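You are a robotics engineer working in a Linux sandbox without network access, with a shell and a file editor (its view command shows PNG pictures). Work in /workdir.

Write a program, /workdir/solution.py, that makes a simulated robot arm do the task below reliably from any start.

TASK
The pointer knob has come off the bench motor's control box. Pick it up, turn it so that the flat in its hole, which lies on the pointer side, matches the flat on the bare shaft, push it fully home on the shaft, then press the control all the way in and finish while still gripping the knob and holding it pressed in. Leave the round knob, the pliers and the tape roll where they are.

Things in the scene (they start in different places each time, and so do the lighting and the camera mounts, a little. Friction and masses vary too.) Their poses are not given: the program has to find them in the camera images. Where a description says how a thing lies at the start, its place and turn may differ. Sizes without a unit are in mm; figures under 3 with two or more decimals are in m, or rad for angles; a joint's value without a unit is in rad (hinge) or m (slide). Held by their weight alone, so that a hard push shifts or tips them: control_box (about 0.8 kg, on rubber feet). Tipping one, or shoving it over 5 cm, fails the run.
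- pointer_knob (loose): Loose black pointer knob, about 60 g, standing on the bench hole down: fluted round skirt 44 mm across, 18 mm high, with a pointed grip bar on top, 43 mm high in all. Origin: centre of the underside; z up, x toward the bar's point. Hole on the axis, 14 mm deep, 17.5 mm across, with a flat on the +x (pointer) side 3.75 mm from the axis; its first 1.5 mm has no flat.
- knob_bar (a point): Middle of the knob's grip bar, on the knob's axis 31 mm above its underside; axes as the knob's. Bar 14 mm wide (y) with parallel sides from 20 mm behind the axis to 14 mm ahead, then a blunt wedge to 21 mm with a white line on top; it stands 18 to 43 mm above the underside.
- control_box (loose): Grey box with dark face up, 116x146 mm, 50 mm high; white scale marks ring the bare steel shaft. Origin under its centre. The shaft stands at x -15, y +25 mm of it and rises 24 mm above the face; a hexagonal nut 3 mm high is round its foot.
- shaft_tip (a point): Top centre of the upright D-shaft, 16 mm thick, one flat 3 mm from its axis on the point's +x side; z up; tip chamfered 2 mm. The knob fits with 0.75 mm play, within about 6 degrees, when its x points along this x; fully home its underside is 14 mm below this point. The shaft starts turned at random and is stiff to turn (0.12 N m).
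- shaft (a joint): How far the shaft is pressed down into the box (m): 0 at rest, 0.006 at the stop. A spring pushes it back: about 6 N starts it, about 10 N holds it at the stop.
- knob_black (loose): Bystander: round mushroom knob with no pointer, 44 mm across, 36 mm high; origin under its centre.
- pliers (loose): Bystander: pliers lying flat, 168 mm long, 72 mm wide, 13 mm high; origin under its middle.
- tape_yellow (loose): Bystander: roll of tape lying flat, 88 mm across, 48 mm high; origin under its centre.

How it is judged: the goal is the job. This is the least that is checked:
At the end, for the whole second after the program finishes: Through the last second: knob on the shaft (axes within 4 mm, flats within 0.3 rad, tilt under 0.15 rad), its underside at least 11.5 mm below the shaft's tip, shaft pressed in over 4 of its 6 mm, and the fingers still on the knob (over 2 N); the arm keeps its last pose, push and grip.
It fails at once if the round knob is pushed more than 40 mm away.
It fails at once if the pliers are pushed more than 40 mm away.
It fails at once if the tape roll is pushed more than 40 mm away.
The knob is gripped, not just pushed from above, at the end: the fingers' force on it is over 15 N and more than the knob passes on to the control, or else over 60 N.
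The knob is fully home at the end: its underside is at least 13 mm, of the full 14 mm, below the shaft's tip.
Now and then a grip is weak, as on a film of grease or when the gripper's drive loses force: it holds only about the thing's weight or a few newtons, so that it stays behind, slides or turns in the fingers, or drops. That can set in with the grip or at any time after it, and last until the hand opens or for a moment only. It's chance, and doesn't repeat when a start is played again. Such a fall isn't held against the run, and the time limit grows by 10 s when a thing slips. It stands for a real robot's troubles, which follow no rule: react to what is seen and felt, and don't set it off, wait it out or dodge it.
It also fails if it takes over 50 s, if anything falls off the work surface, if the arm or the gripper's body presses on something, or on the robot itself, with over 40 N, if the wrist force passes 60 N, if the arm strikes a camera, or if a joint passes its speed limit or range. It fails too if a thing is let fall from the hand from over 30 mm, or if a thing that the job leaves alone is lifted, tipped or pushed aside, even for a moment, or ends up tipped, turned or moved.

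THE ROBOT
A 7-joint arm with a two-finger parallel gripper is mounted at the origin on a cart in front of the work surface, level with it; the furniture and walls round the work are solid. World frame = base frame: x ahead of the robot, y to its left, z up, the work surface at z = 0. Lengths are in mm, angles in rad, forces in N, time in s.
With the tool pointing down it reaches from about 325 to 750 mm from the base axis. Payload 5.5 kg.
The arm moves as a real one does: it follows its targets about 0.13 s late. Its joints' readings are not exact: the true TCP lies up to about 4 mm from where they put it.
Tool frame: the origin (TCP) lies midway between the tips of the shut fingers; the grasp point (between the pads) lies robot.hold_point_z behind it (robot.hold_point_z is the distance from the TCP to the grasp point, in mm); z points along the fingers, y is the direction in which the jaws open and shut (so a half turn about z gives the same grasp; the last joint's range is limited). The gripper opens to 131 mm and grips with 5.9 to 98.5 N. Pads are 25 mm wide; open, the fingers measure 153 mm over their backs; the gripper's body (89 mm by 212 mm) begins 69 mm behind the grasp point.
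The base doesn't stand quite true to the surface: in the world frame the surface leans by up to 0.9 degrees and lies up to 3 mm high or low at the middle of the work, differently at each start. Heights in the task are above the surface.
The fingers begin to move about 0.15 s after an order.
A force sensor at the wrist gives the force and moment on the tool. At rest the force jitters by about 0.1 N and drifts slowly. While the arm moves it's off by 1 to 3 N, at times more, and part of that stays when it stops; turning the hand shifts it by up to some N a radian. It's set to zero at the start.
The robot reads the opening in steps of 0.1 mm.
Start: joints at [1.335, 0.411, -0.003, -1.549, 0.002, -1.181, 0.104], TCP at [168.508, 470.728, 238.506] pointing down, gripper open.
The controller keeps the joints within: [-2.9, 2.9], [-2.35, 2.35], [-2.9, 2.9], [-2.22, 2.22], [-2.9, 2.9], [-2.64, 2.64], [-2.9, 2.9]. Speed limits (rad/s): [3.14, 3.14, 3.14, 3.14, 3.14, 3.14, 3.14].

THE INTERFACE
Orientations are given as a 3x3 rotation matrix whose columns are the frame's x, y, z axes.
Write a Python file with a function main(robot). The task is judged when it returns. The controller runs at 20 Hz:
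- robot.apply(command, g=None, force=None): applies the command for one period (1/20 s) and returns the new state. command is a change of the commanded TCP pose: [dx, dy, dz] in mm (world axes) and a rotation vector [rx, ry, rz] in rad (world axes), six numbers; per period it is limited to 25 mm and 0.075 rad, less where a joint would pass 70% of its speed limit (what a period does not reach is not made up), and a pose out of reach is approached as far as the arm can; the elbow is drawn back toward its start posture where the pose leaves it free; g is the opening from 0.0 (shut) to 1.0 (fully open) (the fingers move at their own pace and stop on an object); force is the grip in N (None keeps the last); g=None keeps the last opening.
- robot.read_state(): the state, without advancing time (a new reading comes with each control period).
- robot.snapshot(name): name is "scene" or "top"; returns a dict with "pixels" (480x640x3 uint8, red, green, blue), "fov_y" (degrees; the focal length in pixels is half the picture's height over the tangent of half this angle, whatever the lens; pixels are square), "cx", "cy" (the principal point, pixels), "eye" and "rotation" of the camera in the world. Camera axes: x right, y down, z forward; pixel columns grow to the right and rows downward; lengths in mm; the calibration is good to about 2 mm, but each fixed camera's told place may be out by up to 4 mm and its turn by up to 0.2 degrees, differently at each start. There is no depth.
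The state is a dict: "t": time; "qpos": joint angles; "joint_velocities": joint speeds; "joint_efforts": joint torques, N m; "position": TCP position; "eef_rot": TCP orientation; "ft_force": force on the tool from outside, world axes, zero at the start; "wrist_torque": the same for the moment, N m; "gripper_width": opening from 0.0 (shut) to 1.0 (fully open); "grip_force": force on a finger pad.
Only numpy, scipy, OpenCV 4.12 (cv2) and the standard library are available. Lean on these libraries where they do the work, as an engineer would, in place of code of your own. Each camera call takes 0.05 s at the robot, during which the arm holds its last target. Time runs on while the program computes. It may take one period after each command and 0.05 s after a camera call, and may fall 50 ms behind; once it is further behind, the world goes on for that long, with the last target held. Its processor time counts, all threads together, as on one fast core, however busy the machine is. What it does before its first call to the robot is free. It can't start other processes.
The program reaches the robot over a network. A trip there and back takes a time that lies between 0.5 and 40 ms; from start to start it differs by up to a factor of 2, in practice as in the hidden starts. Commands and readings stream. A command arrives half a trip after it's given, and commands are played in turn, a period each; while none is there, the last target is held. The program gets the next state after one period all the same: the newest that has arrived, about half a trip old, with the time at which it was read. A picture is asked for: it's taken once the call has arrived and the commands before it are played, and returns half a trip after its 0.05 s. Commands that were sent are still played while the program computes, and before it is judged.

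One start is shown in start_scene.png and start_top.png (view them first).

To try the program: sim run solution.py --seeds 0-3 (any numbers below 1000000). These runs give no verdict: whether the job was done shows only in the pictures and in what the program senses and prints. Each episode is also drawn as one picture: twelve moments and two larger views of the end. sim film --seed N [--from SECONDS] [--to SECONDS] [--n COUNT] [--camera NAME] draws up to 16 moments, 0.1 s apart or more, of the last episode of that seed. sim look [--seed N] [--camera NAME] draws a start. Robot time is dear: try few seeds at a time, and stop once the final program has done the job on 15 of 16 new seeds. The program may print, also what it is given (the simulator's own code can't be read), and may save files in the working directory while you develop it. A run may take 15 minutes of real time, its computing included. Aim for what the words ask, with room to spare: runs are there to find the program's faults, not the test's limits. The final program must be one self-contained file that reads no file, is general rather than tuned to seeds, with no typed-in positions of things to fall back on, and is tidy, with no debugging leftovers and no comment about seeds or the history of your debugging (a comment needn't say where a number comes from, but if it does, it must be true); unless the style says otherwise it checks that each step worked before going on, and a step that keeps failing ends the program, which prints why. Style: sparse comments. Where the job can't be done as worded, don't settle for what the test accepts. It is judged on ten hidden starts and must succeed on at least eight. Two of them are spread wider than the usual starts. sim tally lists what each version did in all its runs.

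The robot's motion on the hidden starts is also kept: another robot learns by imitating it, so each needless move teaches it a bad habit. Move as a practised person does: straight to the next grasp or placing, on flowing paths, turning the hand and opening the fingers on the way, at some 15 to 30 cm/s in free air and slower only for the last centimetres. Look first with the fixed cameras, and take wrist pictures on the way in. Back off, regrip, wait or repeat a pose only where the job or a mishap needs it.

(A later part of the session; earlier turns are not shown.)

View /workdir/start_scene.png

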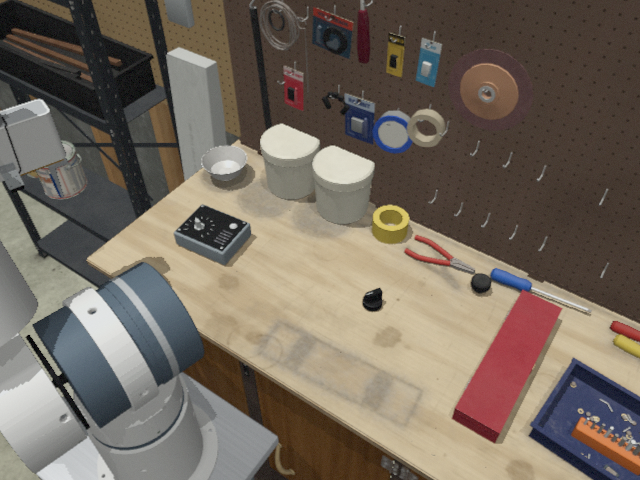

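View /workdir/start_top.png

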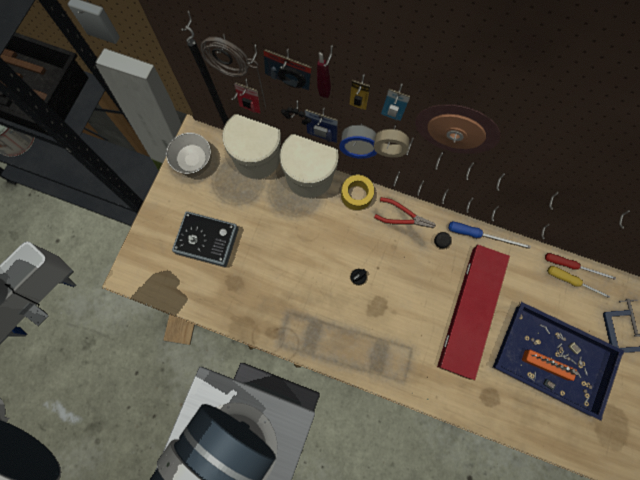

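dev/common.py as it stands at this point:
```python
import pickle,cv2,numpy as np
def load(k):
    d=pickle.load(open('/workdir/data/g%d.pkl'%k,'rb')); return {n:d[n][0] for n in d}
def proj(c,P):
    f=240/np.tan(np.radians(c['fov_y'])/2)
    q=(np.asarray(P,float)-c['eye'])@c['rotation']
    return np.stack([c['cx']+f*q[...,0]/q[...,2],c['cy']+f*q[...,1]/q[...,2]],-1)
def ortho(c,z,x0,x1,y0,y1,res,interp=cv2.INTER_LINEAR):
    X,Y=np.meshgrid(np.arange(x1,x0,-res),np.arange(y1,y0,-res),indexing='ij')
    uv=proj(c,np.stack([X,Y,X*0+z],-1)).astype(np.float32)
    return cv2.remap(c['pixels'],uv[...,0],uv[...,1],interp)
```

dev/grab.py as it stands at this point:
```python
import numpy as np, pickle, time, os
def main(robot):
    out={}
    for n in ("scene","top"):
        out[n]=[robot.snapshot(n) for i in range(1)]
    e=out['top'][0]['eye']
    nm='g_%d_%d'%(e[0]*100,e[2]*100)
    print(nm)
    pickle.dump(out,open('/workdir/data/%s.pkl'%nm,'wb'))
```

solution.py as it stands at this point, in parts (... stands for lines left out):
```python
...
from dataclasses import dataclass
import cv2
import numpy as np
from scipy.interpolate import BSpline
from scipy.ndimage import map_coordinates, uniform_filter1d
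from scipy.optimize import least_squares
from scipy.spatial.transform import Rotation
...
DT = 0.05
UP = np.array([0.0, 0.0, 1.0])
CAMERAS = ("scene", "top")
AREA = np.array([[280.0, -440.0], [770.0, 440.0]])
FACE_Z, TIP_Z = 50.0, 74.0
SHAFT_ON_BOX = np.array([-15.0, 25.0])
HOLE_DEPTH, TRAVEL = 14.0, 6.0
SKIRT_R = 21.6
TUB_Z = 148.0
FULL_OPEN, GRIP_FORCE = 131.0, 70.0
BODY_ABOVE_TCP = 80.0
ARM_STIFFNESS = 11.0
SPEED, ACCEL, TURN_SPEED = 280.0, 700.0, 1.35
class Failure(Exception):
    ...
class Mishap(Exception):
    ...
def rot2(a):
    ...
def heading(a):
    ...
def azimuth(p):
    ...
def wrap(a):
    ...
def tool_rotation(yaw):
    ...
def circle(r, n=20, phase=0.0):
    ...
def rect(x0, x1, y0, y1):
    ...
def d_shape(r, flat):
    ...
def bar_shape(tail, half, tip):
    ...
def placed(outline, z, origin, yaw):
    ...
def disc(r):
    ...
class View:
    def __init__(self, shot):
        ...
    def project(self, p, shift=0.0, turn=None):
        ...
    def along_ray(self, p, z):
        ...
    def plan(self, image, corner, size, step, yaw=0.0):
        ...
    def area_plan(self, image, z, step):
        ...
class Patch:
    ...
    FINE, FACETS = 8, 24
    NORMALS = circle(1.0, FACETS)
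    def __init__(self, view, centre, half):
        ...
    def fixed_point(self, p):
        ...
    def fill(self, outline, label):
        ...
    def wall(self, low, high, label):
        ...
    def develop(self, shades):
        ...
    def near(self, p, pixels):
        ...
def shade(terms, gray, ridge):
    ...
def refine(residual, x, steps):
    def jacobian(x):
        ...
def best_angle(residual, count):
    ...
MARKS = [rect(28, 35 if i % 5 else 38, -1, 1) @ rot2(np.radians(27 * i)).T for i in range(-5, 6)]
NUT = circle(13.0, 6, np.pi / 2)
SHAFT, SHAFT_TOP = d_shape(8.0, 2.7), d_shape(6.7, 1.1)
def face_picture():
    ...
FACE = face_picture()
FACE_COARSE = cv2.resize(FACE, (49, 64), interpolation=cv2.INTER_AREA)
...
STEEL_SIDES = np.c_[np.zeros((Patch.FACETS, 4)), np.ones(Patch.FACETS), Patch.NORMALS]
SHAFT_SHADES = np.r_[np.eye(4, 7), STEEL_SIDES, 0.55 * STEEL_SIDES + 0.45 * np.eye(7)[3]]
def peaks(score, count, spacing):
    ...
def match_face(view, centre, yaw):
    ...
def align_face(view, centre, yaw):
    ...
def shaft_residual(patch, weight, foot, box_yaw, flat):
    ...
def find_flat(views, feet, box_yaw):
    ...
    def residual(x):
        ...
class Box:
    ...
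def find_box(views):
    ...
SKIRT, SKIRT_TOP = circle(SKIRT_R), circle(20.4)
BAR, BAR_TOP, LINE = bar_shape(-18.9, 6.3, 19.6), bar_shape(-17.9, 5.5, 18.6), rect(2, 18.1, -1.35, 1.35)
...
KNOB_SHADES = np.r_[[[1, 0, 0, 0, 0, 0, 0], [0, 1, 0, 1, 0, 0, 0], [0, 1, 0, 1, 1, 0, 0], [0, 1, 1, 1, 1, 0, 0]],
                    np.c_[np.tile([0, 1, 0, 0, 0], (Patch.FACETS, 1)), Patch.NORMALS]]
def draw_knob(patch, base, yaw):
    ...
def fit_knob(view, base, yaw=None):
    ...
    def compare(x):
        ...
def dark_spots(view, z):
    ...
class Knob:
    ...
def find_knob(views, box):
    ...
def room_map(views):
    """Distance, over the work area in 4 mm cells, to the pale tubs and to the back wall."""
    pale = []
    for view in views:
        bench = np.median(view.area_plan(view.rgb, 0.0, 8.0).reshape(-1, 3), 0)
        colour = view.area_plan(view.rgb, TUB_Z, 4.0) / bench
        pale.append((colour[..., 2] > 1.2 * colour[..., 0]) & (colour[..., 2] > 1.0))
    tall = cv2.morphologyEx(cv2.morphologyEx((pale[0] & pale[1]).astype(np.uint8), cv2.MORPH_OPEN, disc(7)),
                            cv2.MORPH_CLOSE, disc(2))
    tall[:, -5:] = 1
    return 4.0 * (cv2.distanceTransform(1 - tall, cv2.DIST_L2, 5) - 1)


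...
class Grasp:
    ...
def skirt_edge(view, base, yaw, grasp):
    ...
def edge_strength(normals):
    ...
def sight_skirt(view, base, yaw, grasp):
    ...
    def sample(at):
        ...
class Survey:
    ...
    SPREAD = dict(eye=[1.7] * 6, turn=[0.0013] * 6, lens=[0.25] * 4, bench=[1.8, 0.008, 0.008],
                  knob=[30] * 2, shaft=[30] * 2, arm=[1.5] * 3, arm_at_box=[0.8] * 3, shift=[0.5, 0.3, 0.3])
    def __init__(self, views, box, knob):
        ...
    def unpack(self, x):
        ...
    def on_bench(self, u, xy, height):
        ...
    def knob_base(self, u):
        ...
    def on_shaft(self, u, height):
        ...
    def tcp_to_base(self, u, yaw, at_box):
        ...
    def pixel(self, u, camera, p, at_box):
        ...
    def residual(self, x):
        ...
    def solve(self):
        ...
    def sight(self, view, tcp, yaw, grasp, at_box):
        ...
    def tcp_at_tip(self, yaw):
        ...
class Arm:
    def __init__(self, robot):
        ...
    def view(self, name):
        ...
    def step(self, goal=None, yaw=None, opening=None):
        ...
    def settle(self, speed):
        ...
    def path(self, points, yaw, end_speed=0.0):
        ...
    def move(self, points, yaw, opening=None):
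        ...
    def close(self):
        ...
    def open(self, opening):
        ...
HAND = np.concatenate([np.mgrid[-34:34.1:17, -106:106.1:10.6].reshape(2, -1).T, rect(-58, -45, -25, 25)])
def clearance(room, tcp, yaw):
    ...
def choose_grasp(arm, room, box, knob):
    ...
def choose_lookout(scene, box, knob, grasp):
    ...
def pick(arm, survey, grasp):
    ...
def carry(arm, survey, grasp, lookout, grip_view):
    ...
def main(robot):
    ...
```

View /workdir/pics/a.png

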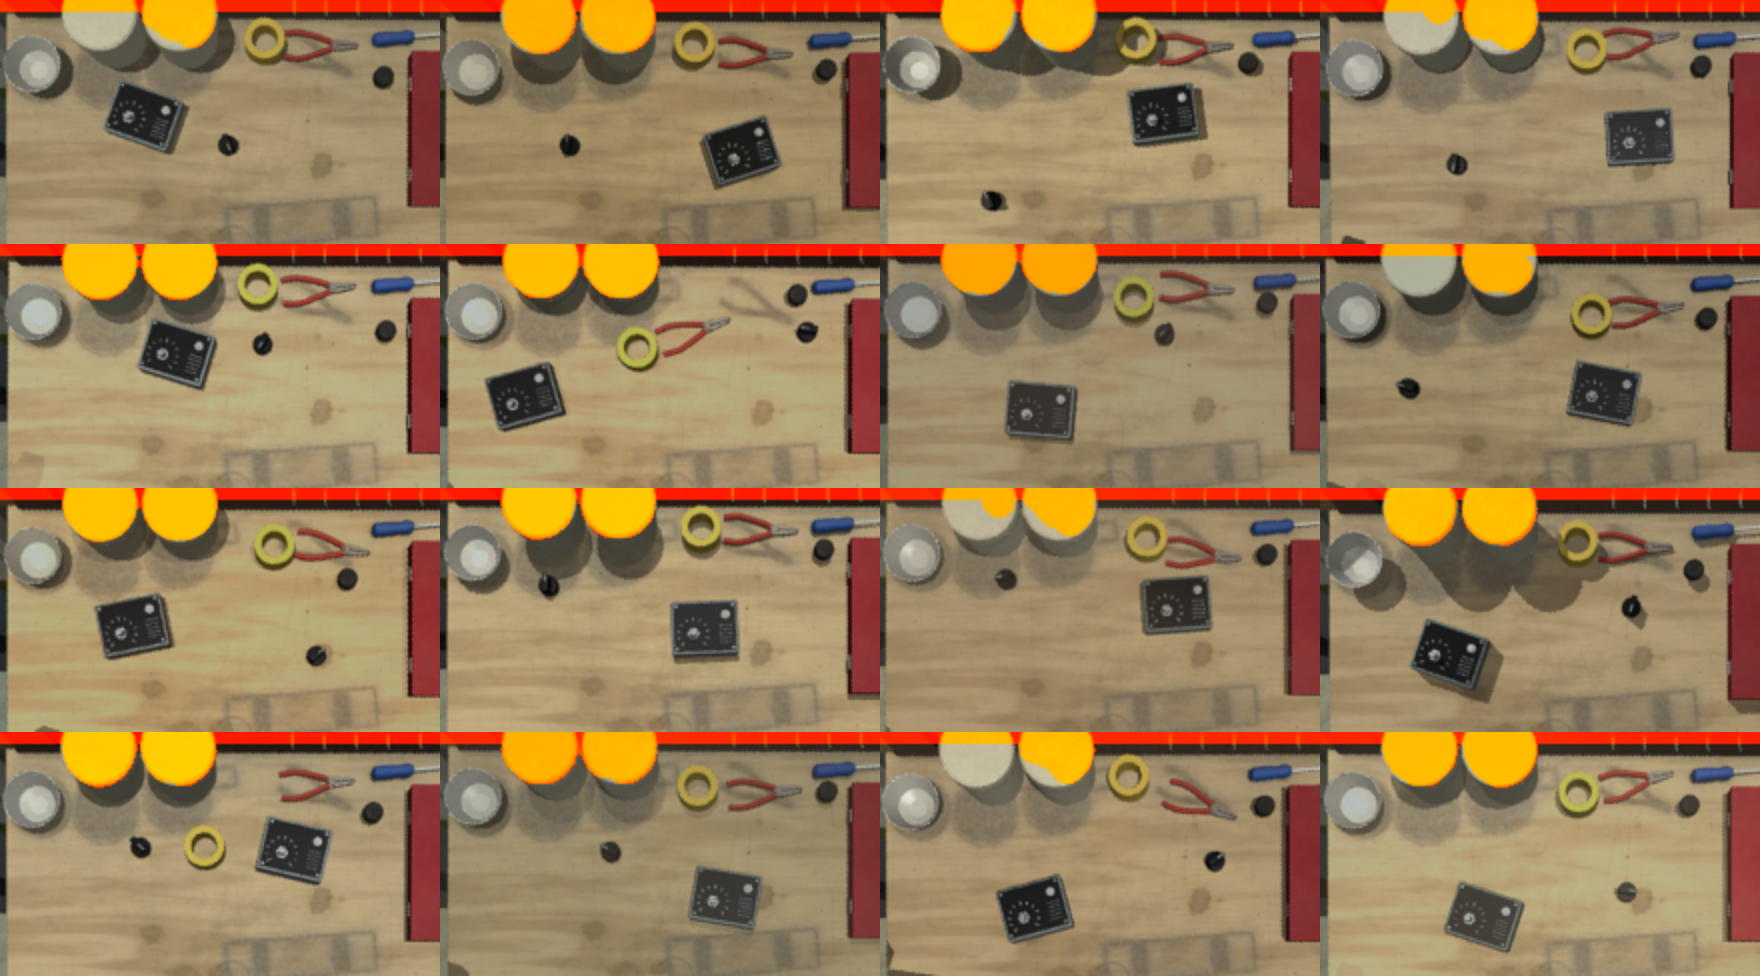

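```bash
cd /workdir; cat > dev/p2.py <<'E'
import sys,time,pickle; sys.path[:0]=['dev','.']
from common import load; from solution import *
np.set_printoptions(precision=2,suppress=True,linewidth=200)
for k in range(16):
    d=load(k); o=[]
    for n in CAMERAS:
        v=View(d[n]); bench=np.median(v.area_plan(v.rgb,0.,8.).reshape(-1,3),0); c=v.area_plan(v.rgb,TUB_Z,4.)/bench
        t=c[160:178,100:115].reshape(-1,3); b=c[60:120,20:70].reshape(-1,3)
        o+=[np.percentile(t[:,2]/t[:,0],3),np.percentile(t[:,2],3),np.percentile(b[:,2]/b[:,0],70),np.percentile(b[:,2],90)]
    print(k,np.array(o))
log,pics=pickle.load(open('data/e1.pkl','rb'))
views=[View(pics[0][1][n]) for n in CAMERAS]; box=find_box(views); knob=find_knob(views,box); sv=Survey(views,box,knob)
g=Grasp(14,40,25,0,0); yw=lambda s:azimuth(s['eef_rot'][:,0])
s=pics[2][2]; sv.gripped_at=s['position'],yw(s); ims=[]
print(sv.tcp_at_tip(np.radians(178)))
for i in (2,3,4):
    tag,d,s=pics[i]; v=View(d['scene']); t=time.process_time(); ok=sv.sight(v,s['position'],yw(s),g,i>2); sv.solve()
    print(tag,ok,sv.tcp_at_tip(np.radians(178)),sv.misfit,time.process_time()-t,sv.sightings[-1][-1].ravel())
    b=s['position']+sv.tcp_to_base(sv.u,yw(s),i>2); px,n=skirt_edge(v,b,yw(s),g); px+=sv.sightings[-1][3]-v.project(b); o=v.project(b).astype(int)-[25,35]
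    im=cv2.resize(v.rgb[o[1]:o[1]+50,o[0]:o[0]+50],None,fx=12,fy=12,interpolation=0)
    for p,q in zip(px,n): cv2.line(im,tuple(((p-o+.5)*12).astype(int).tolist()),tuple(((p+q-o+.5)*12).astype(int).tolist()),(255,0,0),1)
    ims.append(im)
cv2.imwrite('pics/a.png',np.hstack(ims)[...,::-1])
E
export OMP_NUM_THREADS=1 OPENBLAS_NUM_THREADS=1; python3 dev/p2.py
```

View /workdir/pics/a.png

```text
0 [1.2  1.35 1.02 1.09 1.25 1.5  1.01 1.12]
1 [1.21 1.38 1.03 1.1  1.24 1.5  1.02 1.11]
2 [1.2  1.35 1.1  1.1  1.26 1.5  1.03 1.11]
3 [1.2  1.37 1.02 1.1  1.25 1.5  1.02 1.12]
4 [1.27 1.34 1.04 1.1  1.44 1.49 1.05 1.1 ]
5 [1.29 1.35 1.03 1.1  1.47 1.5  1.07 1.12]
6 [1.24 1.34 1.02 1.09 1.43 1.5  1.03 1.11]
7 [1.2  1.35 1.04 1.08 1.32 1.52 1.21 1.09]
8 [1.28 1.35 1.03 1.1  1.46 1.49 1.07 1.11]
9 [1.21 1.36 1.36 1.08 1.38 1.56 1.3  1.1 ]
10 [1.2  1.35 1.02 1.08 1.25 1.48 1.02 1.1 ]
11 [1.21 1.5  1.01 1.14 1.25 1.59 1.01 1.14]
12 [1.21 1.38 1.03 1.1  1.27 1.51 1.01 1.11]
13 [1.21 1.39 1.03 1.09 1.25 1.5  1.22 1.11]
14 [1.2  1.36 1.02 1.1  1.25 1.49 1.01 1.11]
15 [1.27 1.36 1.03 1.1  1.45 1.47 1.05 1.1 ]
[551.36 203.08 100.65]
grip True [552.57 201.05 100.26] 4.91417170088078 0.033109819000000096 [ 6.3  -0.06  0.    5.85]
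h50 True [544.08 198.63  99.12] 9.208590310222926 0.03876479399999999 [ 6.39 -0.09  0.    5.95]
h30 True [544.51 198.56  99.06] 11.313622037038567 0.044843611000000005 [ 6.08 -1.11  0.    4.41]
```

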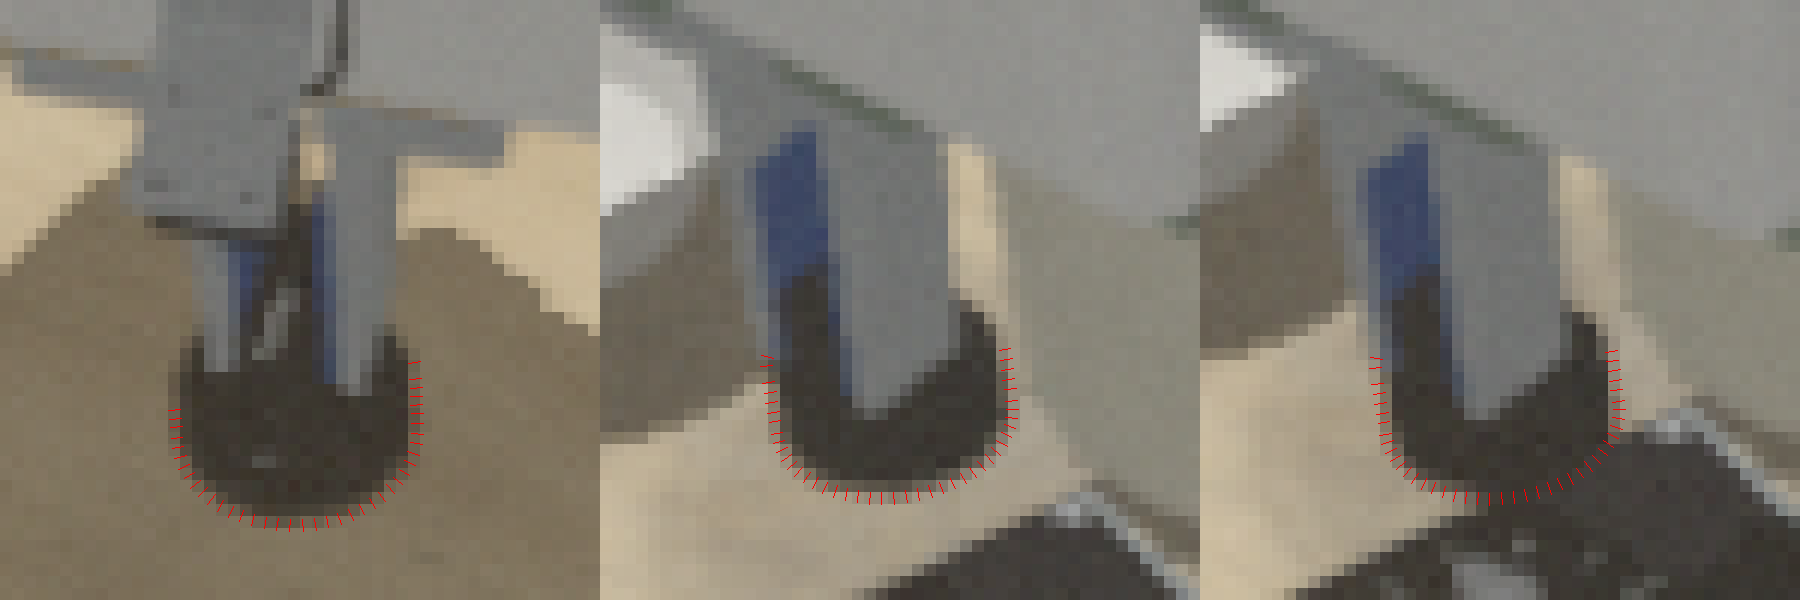

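```bash
cd /workdir; python3 - <<'E'
s=open('solution.py').read()
s=s.replace("(colour[..., 2] > 1.2 * colour[..., 0]) & (colour[..., 2] > 1.0)","(colour[..., 2] > 1.11 * colour[..., 0]) & (colour[..., 2] > 1.18)")
s=s.replace("tall[:, -5:] = 1","tall[:, -8:] = 1")
open('solution.py','w').write(s)
E
cat > dev/exp2_tail.py <<'E'

def main(robot):
    import pickle
    np.set_printoptions(precision=2,suppress=True,linewidth=200)
    arm=Arm(robot); views=[arm.view(n) for n in CAMERAS]
    box=find_box(views); knob=find_knob(views,box); sv=Survey(views,box,knob)
    g=choose_grasp(arm,room_map(views),box,knob); lo=choose_lookout(views[0],box,knob,g)
    gv=pick(arm,sv,g); print('picked',arm.state['t'],arm.width); carry(arm,sv,g,lo,gv); print('carried',arm.state['t'],len(sv.sightings),sv.misfit)
    y=g.place_yaw; tip=sv.tcp_at_tip(y); off=arm.tcp-arm.goal; print(tip,off)
    def rest(n=8):
        L=[]
        for i in range(n): arm.step(); L.append(np.r_[arm.force,arm.twist*1000])
        return np.mean(L[-4:],0)
    arm.move([tip+[0,0,25],tip+[0,0,4]],y); f0=rest(); off=arm.tcp-arm.goal; print(off)
    def touch(d,a,lim):
        arm.move([tip-off+np.r_[d,2.5]],y+a); f0=rest(6); out=[]
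        while arm.tcp[2]>tip[2]-lim:
            arm.step(arm.goal-0.75*UP)
            if arm.force[2]-f0[2]>4: break
        z=arm.tcp[2]-tip[2]; arm.step(np.r_[arm.goal[:2],arm.tcp[2]-off[2]-(2 if z>-lim else 0)]); f=rest(7)-f0
        print('touch',d,round(np.degrees(a)),'z %.1f'%z,f); return z
    z=touch(np.zeros(2),0,8)
    if z<-7:
        c=np.zeros(3); f0=rest(3)
        for ax in (0,1,2,0,1):
            e=[]
            for sg in(1,-1):
                for i in range(60):
                    d=np.zeros(3); d[ax]=sg*(.15 if ax<2 else .015)
                    arm.step(arm.goal+[d[0],d[1],0],arm.goal_yaw+d[2])
                    f=np.r_[arm.force,arm.twist*1000]-f0
                    if (-sg*f[ax]>2 if ax<2 else -sg*f[3]>50): break
                e.append((arm.tcp-tip)[ax] if ax<2 else wrap(arm.yaw-y))
            c[ax]=np.mean(e); print(ax,np.array(e))
            arm.step(np.r_[tip[:2]-off[:2]+c[:2],arm.goal[2]],y+c[2]/2+(arm.goal_yaw-y)/2);arm.step(arm.goal,y+c[2]); rest(4)
        print('centre',c[:2],np.degrees(c[2])); tip[:2]+=c[:2]; y+=c[2]
        for d,a in TRIALS:
            arm.move([np.r_[arm.goal[:2],tip[2]+3]],arm.goal_yaw)
            d=rot2(box.flat+c[2])@np.array(d,float)
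            touch(d,np.radians(a),6)
    print('flat',np.degrees(box.flat),arm.state['t'])
TRIALS=[((0,0),15),((0,0),-22),((0,0),35),((2,0),0),((-2,0),0),((0,2),0),((0,-3.2),0),((3.2,0),0),((-3.5,0),0),((0,5),0),((-6,0),0)]
E
cat solution.py dev/exp2_tail.py > dev/exp2.py; sim run dev/exp2.py --seeds 8
```

```text
seed 8: ran (48.58 s, 0.29 s of it while the program computed)
  peaks (forces smoothed over 0.04 s; joint_speed as a share of its limit): {'wrist_N': 7.1, 'joint_speed': 0.38}
  printed:
    picked 4.6167 13.725522501906942
    carried 7.4 1 4.5409644411929655
    [494.08 215.8   99.1 ] [1.88 3.41 2.33]
    [1.32 2.66 2.2 ]
    touch [0. 0.] 0 z -8.7 [-0.14 -0.05  0.03 -0.67]
    0 [ 0.88 -0.52]
    1 [ 0.82 -0.73]
    2 [ 0.42 -0.27]
    0 [0.51 0.17]
    1 [1.3 0.5]
    centre [0.34 0.9 ] 4.2475991437221925
    touch [0. 0.] 15 z 0.1 [-0.08 -0.99  2.33  1.59]
    touch [0. 0.] -22 z -2.9 [-1.97 -0.66  6.71  7.74]
    touch [0. 0.] 35 z -6.4 [ -1.57  -1.34  -2.03 -14.28]
    touch [1.97 0.34] 0 z -1.4 [-3.37  1.08  1.08  0.62]
    touch [-1.97 -0.34] 0 z -3.0 [2.69 0.43 0.37 8.89]
    touch [-0.34  1.97] 0 z 0.6 [0.81 0.56 6.11 2.58]
    touch [ 0.55 -3.15] 0 z 0.2 [ 0.37  1.13  6.84 -6.26]
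    touch [3.15 0.55] 0 z 0.5 [-0.29 -0.63  6.28 -0.61]
    touch [-3.45 -0.6 ] 0 z -1.4 [-0.58 -0.67 -0.07  0.46]
    touch [-0.85  4.93] 0 z 0.5 [ -0.26  -0.27   6.08 -11.02]
    touch [-5.91 -1.02] 0 z -6.5 [3.23 0.9  0.16 9.52]
    flat 5.572758464292184 47.25
seed 8 drawn, picture: /workdir/pics/film_18_8.png
1 run
```

```bash
cd /workdir; python3 - <<'E'
s=open('solution.py').read()
i=s.index("def main(robot):")
s=s[:i]+'''def insert(arm, survey, grasp):
    """Lower the knob over the shaft until it is home. Returns the force read in free air."""
    yaw = grasp.place_yaw
    tip = survey.tcp_at_tip(yaw)
    lag = arm.tcp - arm.goal
    rest = np.r_[arm.force, arm.twist]
    over = np.r_[tip[:2] - lag[:2], max(tip[2] + 22, arm.goal[2] - 12)]
    felt = []
    for pose in arm.path([over, tip - lag + 14 * UP], yaw, 40.0)[:-2]:
        arm.step(pose[:3], pose[3])
    while arm.tcp[2] > tip[2] + 6:
        arm.step(np.r_[tip[:2] - lag[:2], arm.goal[2] - 30 * DT], yaw)
        felt.append(np.r_[arm.force, arm.twist])
    rest = np.median(felt[-6:], 0)
    for i in range(60):
        f = np.r_[arm.force, arm.twist] - rest
        if f[2] < 4:
            arm.step(arm.goal - 20 * DT * UP)
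        elif f[2] < 16 and tip[2] - arm.tcp[2] > 11:
            arm.step(arm.goal - 8 * DT * UP)
        else:
            break
    for i in range(10):
        arm.step()
    print("depth", tip[2] - arm.tcp[2], arm.force - rest[:3])


def main(robot):
    arm = Arm(robot)
    views = [arm.view(name) for name in CAMERAS]
    box = find_box(views)
    knob = find_knob(views, box)
    survey = Survey(views, box, knob)
    grasp = choose_grasp(arm, room_map(views), box, knob)
    lookout = choose_lookout(views[0], box, knob, grasp)
    carry(arm, survey, grasp, lookout, pick(arm, survey, grasp))
    print(len(survey.sightings), survey.misfit, survey.tcp_at_tip(grasp.place_yaw))
    insert(arm, survey, grasp)
'''
open('solution.py','w').write(s)
E
cat > dev/wrap_tail.py <<'E'

_main=main
class _Rec:
    def __init__(s,r): s.r=r; s.log=[]; s.pics=[]; s.hold_point_z=r.hold_point_z
    def read_state(s):
        st=s.r.read_state()
        if not s.log: s.log.append((np.zeros(6),st,'start'))
        return st
    def apply(s,c,g=None,force=None):
        import sys
        st=s.r.apply(c,g,force); f=sys._getframe(2); nm=f.f_code.co_name+'<'+f.f_back.f_code.co_name
        s.log.append((np.array(c),st,nm)); return st
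    def snapshot(s,n):
        p=s.r.snapshot(n); s.pics.append((n,p,s.r.read_state())); return p
def main(robot):
    import pickle
    np.set_printoptions(precision=2,suppress=True,linewidth=200)
    r=_Rec(robot)
    try: _main(r)
    finally:
        e=r.pics[1][1]['eye']; nm='r_%d_%d'%(e[0]*100,e[2]*100); print('REC',nm)
        pickle.dump((r.log,r.pics),open('/workdir/data/%s.pkl'%nm,'wb'))
E
cat > dev/run.sh <<'E'
cd /workdir; cat solution.py $2 dev/wrap_tail.py > dev/w.py; sim run dev/w.py --seeds $1 > dev/log.txt; python3 - <<'F'
import re,os
t=open('dev/log.txt').read()
for s,n in re.findall(r'seed (\d+): .*?REC (\S+)',t,re.S): os.replace(f'data/{n}.pkl',f'data/r{s}.pkl')
print('\n'.join(l for l in t.splitlines() if 'REC' not in l and 'printed:' not in l).replace("(forces smoothed over 0.04 s; joint_speed as a share of its limit)",""))
F
E
cat > dev/show.py <<'E'
import sys,pickle,numpy as np
np.set_printoptions(precision=1,suppress=True,linewidth=200,floatmode='fixed')
log,pics=pickle.load(open('/workdir/data/r%s.pkl'%sys.argv[1],'rb')); t0=float(sys.argv[2]); t1=float(sys.argv[3]); ev=int(sys.argv[4]) if len(sys.argv)>4 else 1
p=log[0][1]['position'].copy(); print('nominal-start',[168.508,470.728,238.506]-p,[(n,round(s['t'],2)) for n,_,s in pics]); last=p
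for i,(c,s,nm) in enumerate(log):
    p=p+c[:3]; R=s['eef_rot']; v=np.linalg.norm(s['position']-last)*20; last=s['position']
    if t0<=s['t']<=t1 and i%ev==0: print('%-16s %.2f'%(nm,s['t']),s['position'],s['position']-p,'v%3.0f y%.1f'%(v,np.degrees(np.arctan2(R[1,0],R[0,0]))),s['ft_force'],'%.0f w%.1f %.0f'%(s['wrist_torque'][2]*1000,s['gripper_width']*131,s['grip_force']))
E
bash dev/run.sh 8; python3 dev/show.py 8 0 7 3;python3 dev/show.py 8 7 20
```

```text
seed 8: ran (11.87 s, 0.29 s of it while the program computed)
  peaks : {'wrist_N': 28.12, 'joint_speed': 0.25}
    1 4.5409644411929655 [494.08 215.8   99.1 ]
    depth 19.82727345294586 [-5.09  0.89 27.86]
seed 8 drawn, picture: /workdir/pics/film_19_8.png
1 run
nominal-start [1.9 3.0 2.4] [('scene', 0.07), ('top', 0.15), ('scene', 4.62), ('scene', 7.4)]
start            0.00 [166.6 467.8 236.1] [0.0 0.0 0.0] v  0 y70.3 [0.0 0.0 0.0] -4 w131.0 0
move<pick        0.59 [166.9 468.7 236.7] [-2.2  5.7  1.2] v 21 y70.3 [ 0.0  0.5 -0.5] -2 w131.0 0
move<pick        0.74 [171.4 464.4 237.4] [-6.3 17.9  4.0] v 79 y69.4 [ 0.5  0.8 -0.1] -4 w111.2 0
move<pick        0.89 [178.4 448.3 235.2] [-14.4  31.1   5.6] v154 y66.4 [ 0.5  1.9 -0.2] -3 w76.6 0
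move<pick        1.04 [194.4 418.9 231.9] [-17.1  38.1   7.0] v246 y61.1 [ 0.9  0.8 -0.7] -10 w45.9 0
move<pick        1.19 [213.2 383.1 227.8] [-17.3  39.4   7.6] v277 y54.6 [ 2.1  1.7 -0.1] -10 w42.1 0
move<pick        1.34 [232.3 346.2 223.3] [-17.1  39.7   7.9] v279 y48.0 [3.4 1.4 0.6] -14 w42.0 0
move<pick        1.49 [251.2 309.1 218.6] [-16.9  39.9   8.0] v279 y41.2 [ 0.1 -1.9 -0.5] -11 w42.0 0
move<pick        1.64 [270.0 272.0 213.9] [-16.6  40.2   8.1] v279 y34.5 [-0.2 -0.3 -1.1] -17 w42.0 0
move<pick        1.79 [288.6 234.8 209.2] [-16.4  40.4   8.1] v279 y27.8 [ 1.1  1.5 -0.1] -21 w42.0 0
move<pick        1.94 [307.5 198.2 206.5] [-15.6  41.5  10.2] v275 y20.9 [1.1 2.1 1.7] -21 w42.0 0
move<pick        2.09 [325.9 161.0 202.2] [-15.1  41.9  10.7] v279 y14.2 [-0.2  2.2 -1.6] -23 w42.0 0
move<pick        2.24 [341.2 121.9 195.8] [-17.3  40.7   9.2] v285 y7.5 [ 1.9  3.0 -0.8] -25 w42.0 0
move<pick        2.39 [358.3  84.2 190.7] [-17.3  41.1   9.0] v278 y0.7 [ 1.6  3.2 -1.4] -19 w42.0 0
move<pick        2.54 [375.4  46.5 185.9] [-16.6  41.7   9.1] v278 y-6.0 [ 0.3  1.6 -0.4] -25 w42.0 0
move<pick        2.69 [392.2   8.3 181.1] [-15.2  42.2   9.2] v284 y-12.7 [ 1.8  2.0 -0.6] -17 w42.0 0
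move<pick        2.84 [408.6 -32.8 176.9] [-12.4  40.5  10.0] v299 y-19.5 [ 1.7 -0.4 -1.1] -11 w42.0 0
move<pick        2.99 [421.6 -73.3 172.1] [-10.4  39.8  12.4] v276 y-26.3 [-1.1  1.3  0.1] -10 w42.0 0
move<pick        3.14 [ 432.6 -112.8  164.6] [-8.6 37.7 20.2] v278 y-33.0 [-0.8  3.3  0.6] -12 w42.0 0
move<pick        3.29 [ 440.4 -149.4  149.2] [-7.9 30.4 30.8] v276 y-39.8 [ 0.1  2.7 -1.3] -15 w42.0 0
move<pick        3.44 [ 447.2 -178.5  123.4] [-5.3 18.0 35.1] v256 y-46.2 [-0.6  3.2 -0.2] -16 w42.0 0
move<pick        3.59 [ 450.8 -195.3   93.7] [-3.4  8.4 31.6] v214 y-50.6 [-0.4  2.2  0.8] -14 w42.0 0
move<pick        3.74 [ 456.5 -203.4   69.1] [ 1.8  2.7 26.4] v160 y-52.1 [1.7 1.0 0.8] -3 w42.0 0
move<pick        3.89 [ 457.5 -204.0   48.9] [ 2.6  2.6 17.7] v125 y-52.5 [ 1.7  1.8 -0.5] -2 w42.0 0
move<pick        4.04 [ 457.2 -203.6   35.4] [2.3 3.2 8.6] v 68 y-52.4 [ 0.2  3.6 -0.0] -5 w42.0 0
close<pick       4.19 [ 457.0 -203.8   30.4] [2.1 2.9 4.0] v 19 y-52.3 [ 0.1  2.3 -0.2] -6 w42.0 0
close<pick       4.34 [ 455.9 -203.7   27.8] [1.0 3.1 1.3] v 20 y-52.3 [ 0.6  2.8 -0.4] -12 w40.4 0
close<pick       4.49 [ 455.0 -203.5   26.4] [ 0.1  3.3 -0.0] v  2 y-52.3 [ 0.5  2.0 -0.6] -17 w13.7 70
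move<carry       4.72 [ 456.4 -203.8   28.4] [1.5 3.0 0.4] v  7 y-52.3 [ 0.4  2.3 -0.5] -6 w13.7 70
move<carry       4.87 [ 457.1 -204.1   30.6] [ 2.2  2.2 -8.3] v 29 y-52.3 [ 0.9  2.7 -0.6] -9 w13.7 70
move<carry       5.02 [ 455.6 -203.1   42.2] [  0.4  -0.2 -22.5] v109 y-52.4 [ 0.2  1.6 -1.5] -11 w13.7 70
move<carry       5.17 [ 452.9 -199.7   67.3] [ -3.6  -9.3 -33.1] v203 y-52.1 [ 0.4  0.8 -1.7] -8 w13.7 70
move<carry       5.32 [ 454.6 -188.7  102.7] [ -4.6 -25.1 -27.9] v260 y-49.5 [-1.7  1.9  0.2] -4 w13.7 70
move<carry       5.47 [ 460.7 -162.8  133.7] [ -2.3 -36.9 -12.2] v282 y-44.8 [ 0.4  1.3 -1.2] -10 w13.7 70
move<carry       5.62 [ 466.2 -125.4  149.8] [ -0.9 -40.9  -0.0] v277 y-39.2 [0.1 0.5 0.1] -10 w13.7 70
move<carry       5.77 [470.2 -83.8 154.2] [ -1.2 -41.1   3.7] v281 y-33.8 [ 0.3  2.0 -1.5] -15 w13.7 70
move<carry       5.92 [473.8 -42.0 155.0] [ -1.8 -41.1   4.6] v279 y-28.4 [-0.2  1.2  1.0] -3 w13.7 70
move<carry       6.07 [478.3  -0.3 155.0] [ -1.4 -41.2   5.1] v280 y-23.1 [-2.0  0.7 -1.3] -19 w13.7 70
move<carry       6.22 [479.9  40.9 153.3] [ -4.0 -41.7   4.4] v272 y-17.7 [-2.9  2.7 -1.1] -20 w13.7 70
move<carry       6.37 [485.7  82.6 155.5] [ -2.2 -40.4   7.8] v283 y-12.3 [ 1.7  2.7 -0.6] -8 w13.7 70
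move<carry       6.52 [489.8 122.7 154.4] [ -1.6 -35.0   8.0] v260 y-7.2 [0.1 0.8 0.0] -16 w13.7 70
move<carry       6.67 [493.8 158.4 152.0] [ -0.3 -26.2   6.5] v231 y-2.7 [ 0.7  1.8 -0.0] -7 w13.7 70
move<carry       6.82 [496.0 186.5 148.6] [ -0.0 -17.2   3.9] v167 y0.9 [-0.8  1.5 -0.5] -19 w13.7 70
move<carry       6.97 [497.8 205.8 147.1] [ 0.7 -9.2  2.9] v111 y3.4 [-0.7  1.6  0.1] -23 w13.7 70
nominal-start [1.9 3.0 2.4] [('scene', 0.07), ('top', 0.15), ('scene', 4.62), ('scene', 7.4)]
move<carry       7.02 [498.3 210.4 146.8] [ 0.9 -6.6  2.7] v 93 y4.0 [ 0.0  2.5 -0.8] -21 w13.7 70
move<carry       7.07 [498.7 214.1 146.6] [ 1.1 -4.2  2.6] v 75 y4.5 [ 0.5  2.0 -1.6] -14 w13.7 70
move<carry       7.12 [498.9 217.0 146.5] [ 1.4 -2.0  2.5] v 58 y4.8 [-0.3  2.9 -0.6] -13 w13.7 70
move<carry       7.17 [499.1 219.0 146.4] [ 1.5 -0.3  2.4] v 41 y5.1 [-0.1  2.0  0.1] -9 w13.7 70
settle<carry     7.22 [499.3 220.3 146.3] [1.7 1.0 2.3] v 26 y5.3 [-1.3  1.6 -0.8] -13 w13.7 70
settle<carry     7.27 [499.4 221.1 146.3] [1.8 1.8 2.3] v 17 y5.4 [-0.0  1.0 -1.5] -19 w13.7 70
settle<carry     7.32 [499.5 221.8 146.3] [1.9 2.5 2.3] v 14 y5.5 [ 0.2  1.1 -1.4] -14 w13.7 70
insert<main      7.45 [499.5 223.2 146.3] [1.9 3.9 2.5] v 27 y5.7 [-0.5  1.4 -0.6] -18 w13.7 70
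insert<main      7.50 [499.5 223.4 146.3] [2.2 4.5 3.1] v  5 y5.7 [-0.4  1.5  0.1] -19 w13.7 70
insert<main      7.55 [499.4 223.5 146.2] [2.6 5.3 4.5] v  3 y5.8 [-0.2  1.0 -0.1] -17 w13.7 70
insert<main      7.60 [499.2 223.5 146.0] [3.3 6.3 7.0] v  5 y5.8 [-0.4  1.7 -0.1] -13 w13.7 70
insert<main      7.65 [499.4 222.9 145.8] [ 4.4  6.9 10.5] v 13 y5.8 [-1.3  1.7 -0.2] -22 w13.7 70
insert<main      7.70 [500.8 222.7 145.0] [ 6.7  7.8 14.3] v 32 y5.7 [0.4 2.1 0.6] -17 w13.7 70
insert<main      7.75 [500.4 221.6 142.3] [ 7.1  7.8 16.6] v 57 y5.7 [0.8 2.3 1.0] -17 w13.7 70
insert<main      7.80 [498.8 220.0 138.0] [ 6.0  6.9 17.0] v 98 y5.6 [0.1 2.2 1.0] -10 w13.7 70
insert<main      7.85 [497.1 218.4 133.1] [ 4.6  5.7 16.0] v110 y5.6 [-0.9  1.9 -0.4] -23 w13.7 70
insert<main      7.90 [495.8 217.2 128.0] [ 3.6  4.8 12.5] v107 y5.6 [-0.3  1.2 -1.3] -12 w13.7 70
insert<main      7.95 [494.8 216.3 123.3] [2.6 3.9 9.3] v 97 y5.6 [-0.9  0.9 -1.1] -17 w13.7 70
insert<main      8.00 [494.0 215.6 119.8] [1.8 3.2 7.3] v 74 y5.6 [-0.7  1.5 -0.7] -19 w13.7 70
insert<main      8.05 [493.8 215.4 117.6] [1.6 3.0 6.6] v 44 y5.6 [-0.4  1.4 -0.9] -11 w13.7 70
insert<main      8.10 [494.1 215.5 116.2] [1.9 3.1 6.7] v 30 y5.6 [-1.0  1.6  0.2] -9 w13.7 70
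insert<main      8.15 [494.4 215.6 114.9] [2.2 3.2 6.9] v 27 y5.6 [-0.6  0.8 -0.1] -13 w13.7 70
insert<main      8.20 [494.5 215.7 113.5] [2.3 3.3 7.0] v 27 y5.6 [-0.6  0.5  0.1] -11 w13.7 70
insert<main      8.25 [494.4 215.6 112.0] [2.2 3.3 7.0] v 30 y5.6 [-0.5  1.1 -0.7] -23 w13.7 70
insert<main      8.30 [494.3 215.6 110.5] [2.2 3.2 7.0] v 31 y5.5 [ 0.3  1.5 -0.4] -22 w13.7 70
insert<main      8.35 [494.3 215.6 108.9] [2.1 3.2 6.9] v 31 y5.5 [-0.0  1.8 -0.7] -18 w13.7 70
insert<main      8.40 [494.2 215.5 107.4] [2.0 3.1 6.8] v 31 y5.5 [ 0.1  1.4 -0.8] -23 w13.7 70
insert<main      8.45 [494.2 215.5 105.8] [2.0 3.1 6.8] v 31 y5.5 [-0.6  1.9 -0.5] -19 w13.7 70
insert<main      8.50 [494.2 215.5 104.3] [2.0 3.1 6.8] v 31 y5.5 [-0.8  1.8 -0.9] -22 w13.7 70
insert<main      8.55 [494.2 215.4 102.8] [2.0 3.1 6.3] v 30 y5.5 [-0.4  1.7 -0.2] -10 w13.7 70
insert<main      8.60 [494.1 215.4 101.3] [1.9 3.0 5.8] v 30 y5.5 [-0.6  1.2  0.3] -18 w13.7 70
insert<main      8.65 [494.0 215.4  99.9] [1.8 3.0 5.4] v 27 y5.5 [-0.4  1.7 -0.5] -19 w13.7 70
insert<main      8.70 [494.0 215.4  98.8] [1.8 3.0 5.3] v 23 y5.5 [-0.0  1.5 -0.6] -20 w13.7 70
insert<main      8.75 [494.1 215.4  97.8] [1.9 3.0 5.3] v 20 y5.5 [-0.4  2.2 -0.4] -25 w13.7 70
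insert<main      8.80 [494.1 215.4  96.8] [1.9 3.0 5.3] v 19 y5.5 [-0.3  2.0 -0.4] -18 w13.7 70
insert<main      8.85 [494.2 215.4  95.8] [2.0 3.0 5.3] v 19 y5.5 [-0.2  1.8 -0.8] -23 w13.7 70
insert<main      8.90 [494.2 215.4  94.8] [2.0 3.0 5.3] v 20 y5.5 [ 0.2  2.3 -0.8] -19 w13.7 70
insert<main      8.95 [494.1 215.4  93.8] [2.0 3.0 5.3] v 20 y5.5 [ 0.4  1.5 -0.7] -27 w13.7 70
insert<main      9.00 [494.1 215.4  92.8] [1.9 3.0 5.3] v 20 y5.5 [ 0.0  1.3 -0.3] -23 w13.7 70
insert<main      9.05 [494.1 215.4  91.8] [1.9 3.0 5.3] v 20 y5.5 [ 0.0  1.6 -0.4] -14 w13.7 70
insert<main      9.10 [494.1 215.4  90.8] [1.9 3.0 5.3] v 20 y5.5 [-0.1  0.9 -0.2] -25 w13.7 70
insert<main      9.15 [494.1 215.4  89.8] [1.9 3.0 5.3] v 20 y5.5 [ 0.0  1.3 -0.3] -12 w13.7 70
insert<main      9.20 [494.1 215.4  88.8] [1.9 3.0 5.3] v 20 y5.5 [-0.4  1.3 -0.7] -14 w13.7 70
insert<main      9.25 [494.1 215.4  87.8] [1.9 3.0 5.3] v 20 y5.5 [-0.9  2.1 -0.6] -19 w13.7 70
insert<main      9.30 [494.1 215.4  86.8] [1.9 3.0 5.3] v 20 y5.5 [-0.3  1.9 -0.2] -22 w13.7 70
insert<main      9.35 [494.1 215.4  85.8] [1.9 3.0 5.3] v 20 y5.5 [-0.7  2.3  3.5] -26 w13.7 70
insert<main      9.40 [494.3 215.4  85.2] [2.1 3.0 5.1] v 13 y5.5 [-1.0  1.5  5.5] -19 w13.7 70
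insert<main      9.45 [494.4 215.4  84.3] [2.2 3.0 4.6] v 17 y5.5 [-2.1  1.6  5.4] -21 w13.7 70
insert<main      9.50 [494.4 215.4  83.5] [2.2 3.0 4.2] v 17 y5.5 [-2.2  2.4  6.0] -26 w13.7 70
insert<main      9.55 [494.4 215.4  83.0] [2.2 3.0 4.1] v 10 y5.5 [-2.3  2.1  6.4] -16 w13.7 70
insert<main      9.60 [494.4 215.4  82.6] [2.2 3.0 4.1] v  9 y5.5 [-1.7  1.9  6.8] -16 w13.7 70
insert<main      9.65 [494.4 215.4  82.2] [2.2 3.0 4.1] v  8 y5.5 [-2.3  1.7  7.1] -22 w13.7 70
insert<main      9.70 [494.4 215.4  81.8] [2.2 3.0 4.1] v  7 y5.5 [-2.3  1.4  7.3] -17 w13.7 70
insert<main      9.75 [494.4 215.4  81.4] [2.2 3.0 4.1] v  8 y5.5 [-1.9  1.6  7.8] -17 w13.7 70
insert<main      9.80 [494.4 215.4  81.0] [2.2 3.0 4.1] v  7 y5.5 [-2.0  1.4  8.3] -15 w13.7 70
insert<main      9.85 [494.4 215.4  80.7] [2.2 3.0 4.2] v  8 y5.5 [-2.2  1.5  8.2] -17 w13.7 70
insert<main      9.90 [494.4 215.4  80.3] [2.2 3.0 4.2] v  8 y5.5 [-2.1  1.3  8.7] -17 w13.7 70
insert<main      9.95 [494.4 215.4  79.9] [2.2 3.0 4.2] v  8 y5.5 [-2.1  1.6  9.2] -25 w13.7 70
insert<main      10.00 [494.4 215.4  79.6] [2.2 3.0 4.3] v  6 y5.5 [-3.2  1.5 13.3] -25 w13.7 70
insert<main      10.05 [494.6 215.4  79.6] [2.4 3.0 4.6] v  3 y5.5 [-4.0  1.6 15.5] -17 w13.7 70
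insert<main      10.10 [494.7 215.4  79.4] [2.5 3.0 4.5] v  3 y5.5 [-5.0  1.8 20.3] -9 w13.7 70
insert<main      10.15 [494.7 215.4  79.4] [2.5 3.0 4.5] v  1 y5.5 [-5.5  1.7 22.9] -14 w13.7 70
insert<main      10.20 [494.7 215.4  79.3] [2.5 3.0 4.4] v  1 y5.5 [-5.8  1.7 24.9] -8 w13.7 70
insert<main      10.25 [494.7 215.4  79.3] [2.5 3.0 4.4] v  0 y5.5 [-5.9  2.0 25.7] -11 w13.7 70
insert<main      10.30 [494.7 215.4  79.3] [2.5 3.0 4.4] v  0 y5.5 [-5.9  2.0 26.0] -12 w13.7 70
insert<main      10.35 [494.7 215.4  79.3] [2.5 3.0 4.4] v  0 y5.5 [-5.6  2.1 26.3] -4 w13.7 70
insert<main      10.40 [494.7 215.4  79.3] [2.5 3.0 4.4] v  0 y5.5 [-5.7  2.2 26.4] -13 w13.7 70
insert<main      10.45 [494.7 215.4  79.3] [2.5 3.0 4.4] v  0 y5.5 [-5.6  2.3 26.9] -10 w13.7 70
insert<main      10.50 [494.7 215.4  79.3] [2.5 3.0 4.4] v  0 y5.5 [-5.4  2.4 27.0] -13 w13.7 70
insert<main      10.55 [494.6 215.4  79.3] [2.4 3.0 4.4] v  0 y5.5 [-5.4  2.5 27.2] -15 w13.7 70
```

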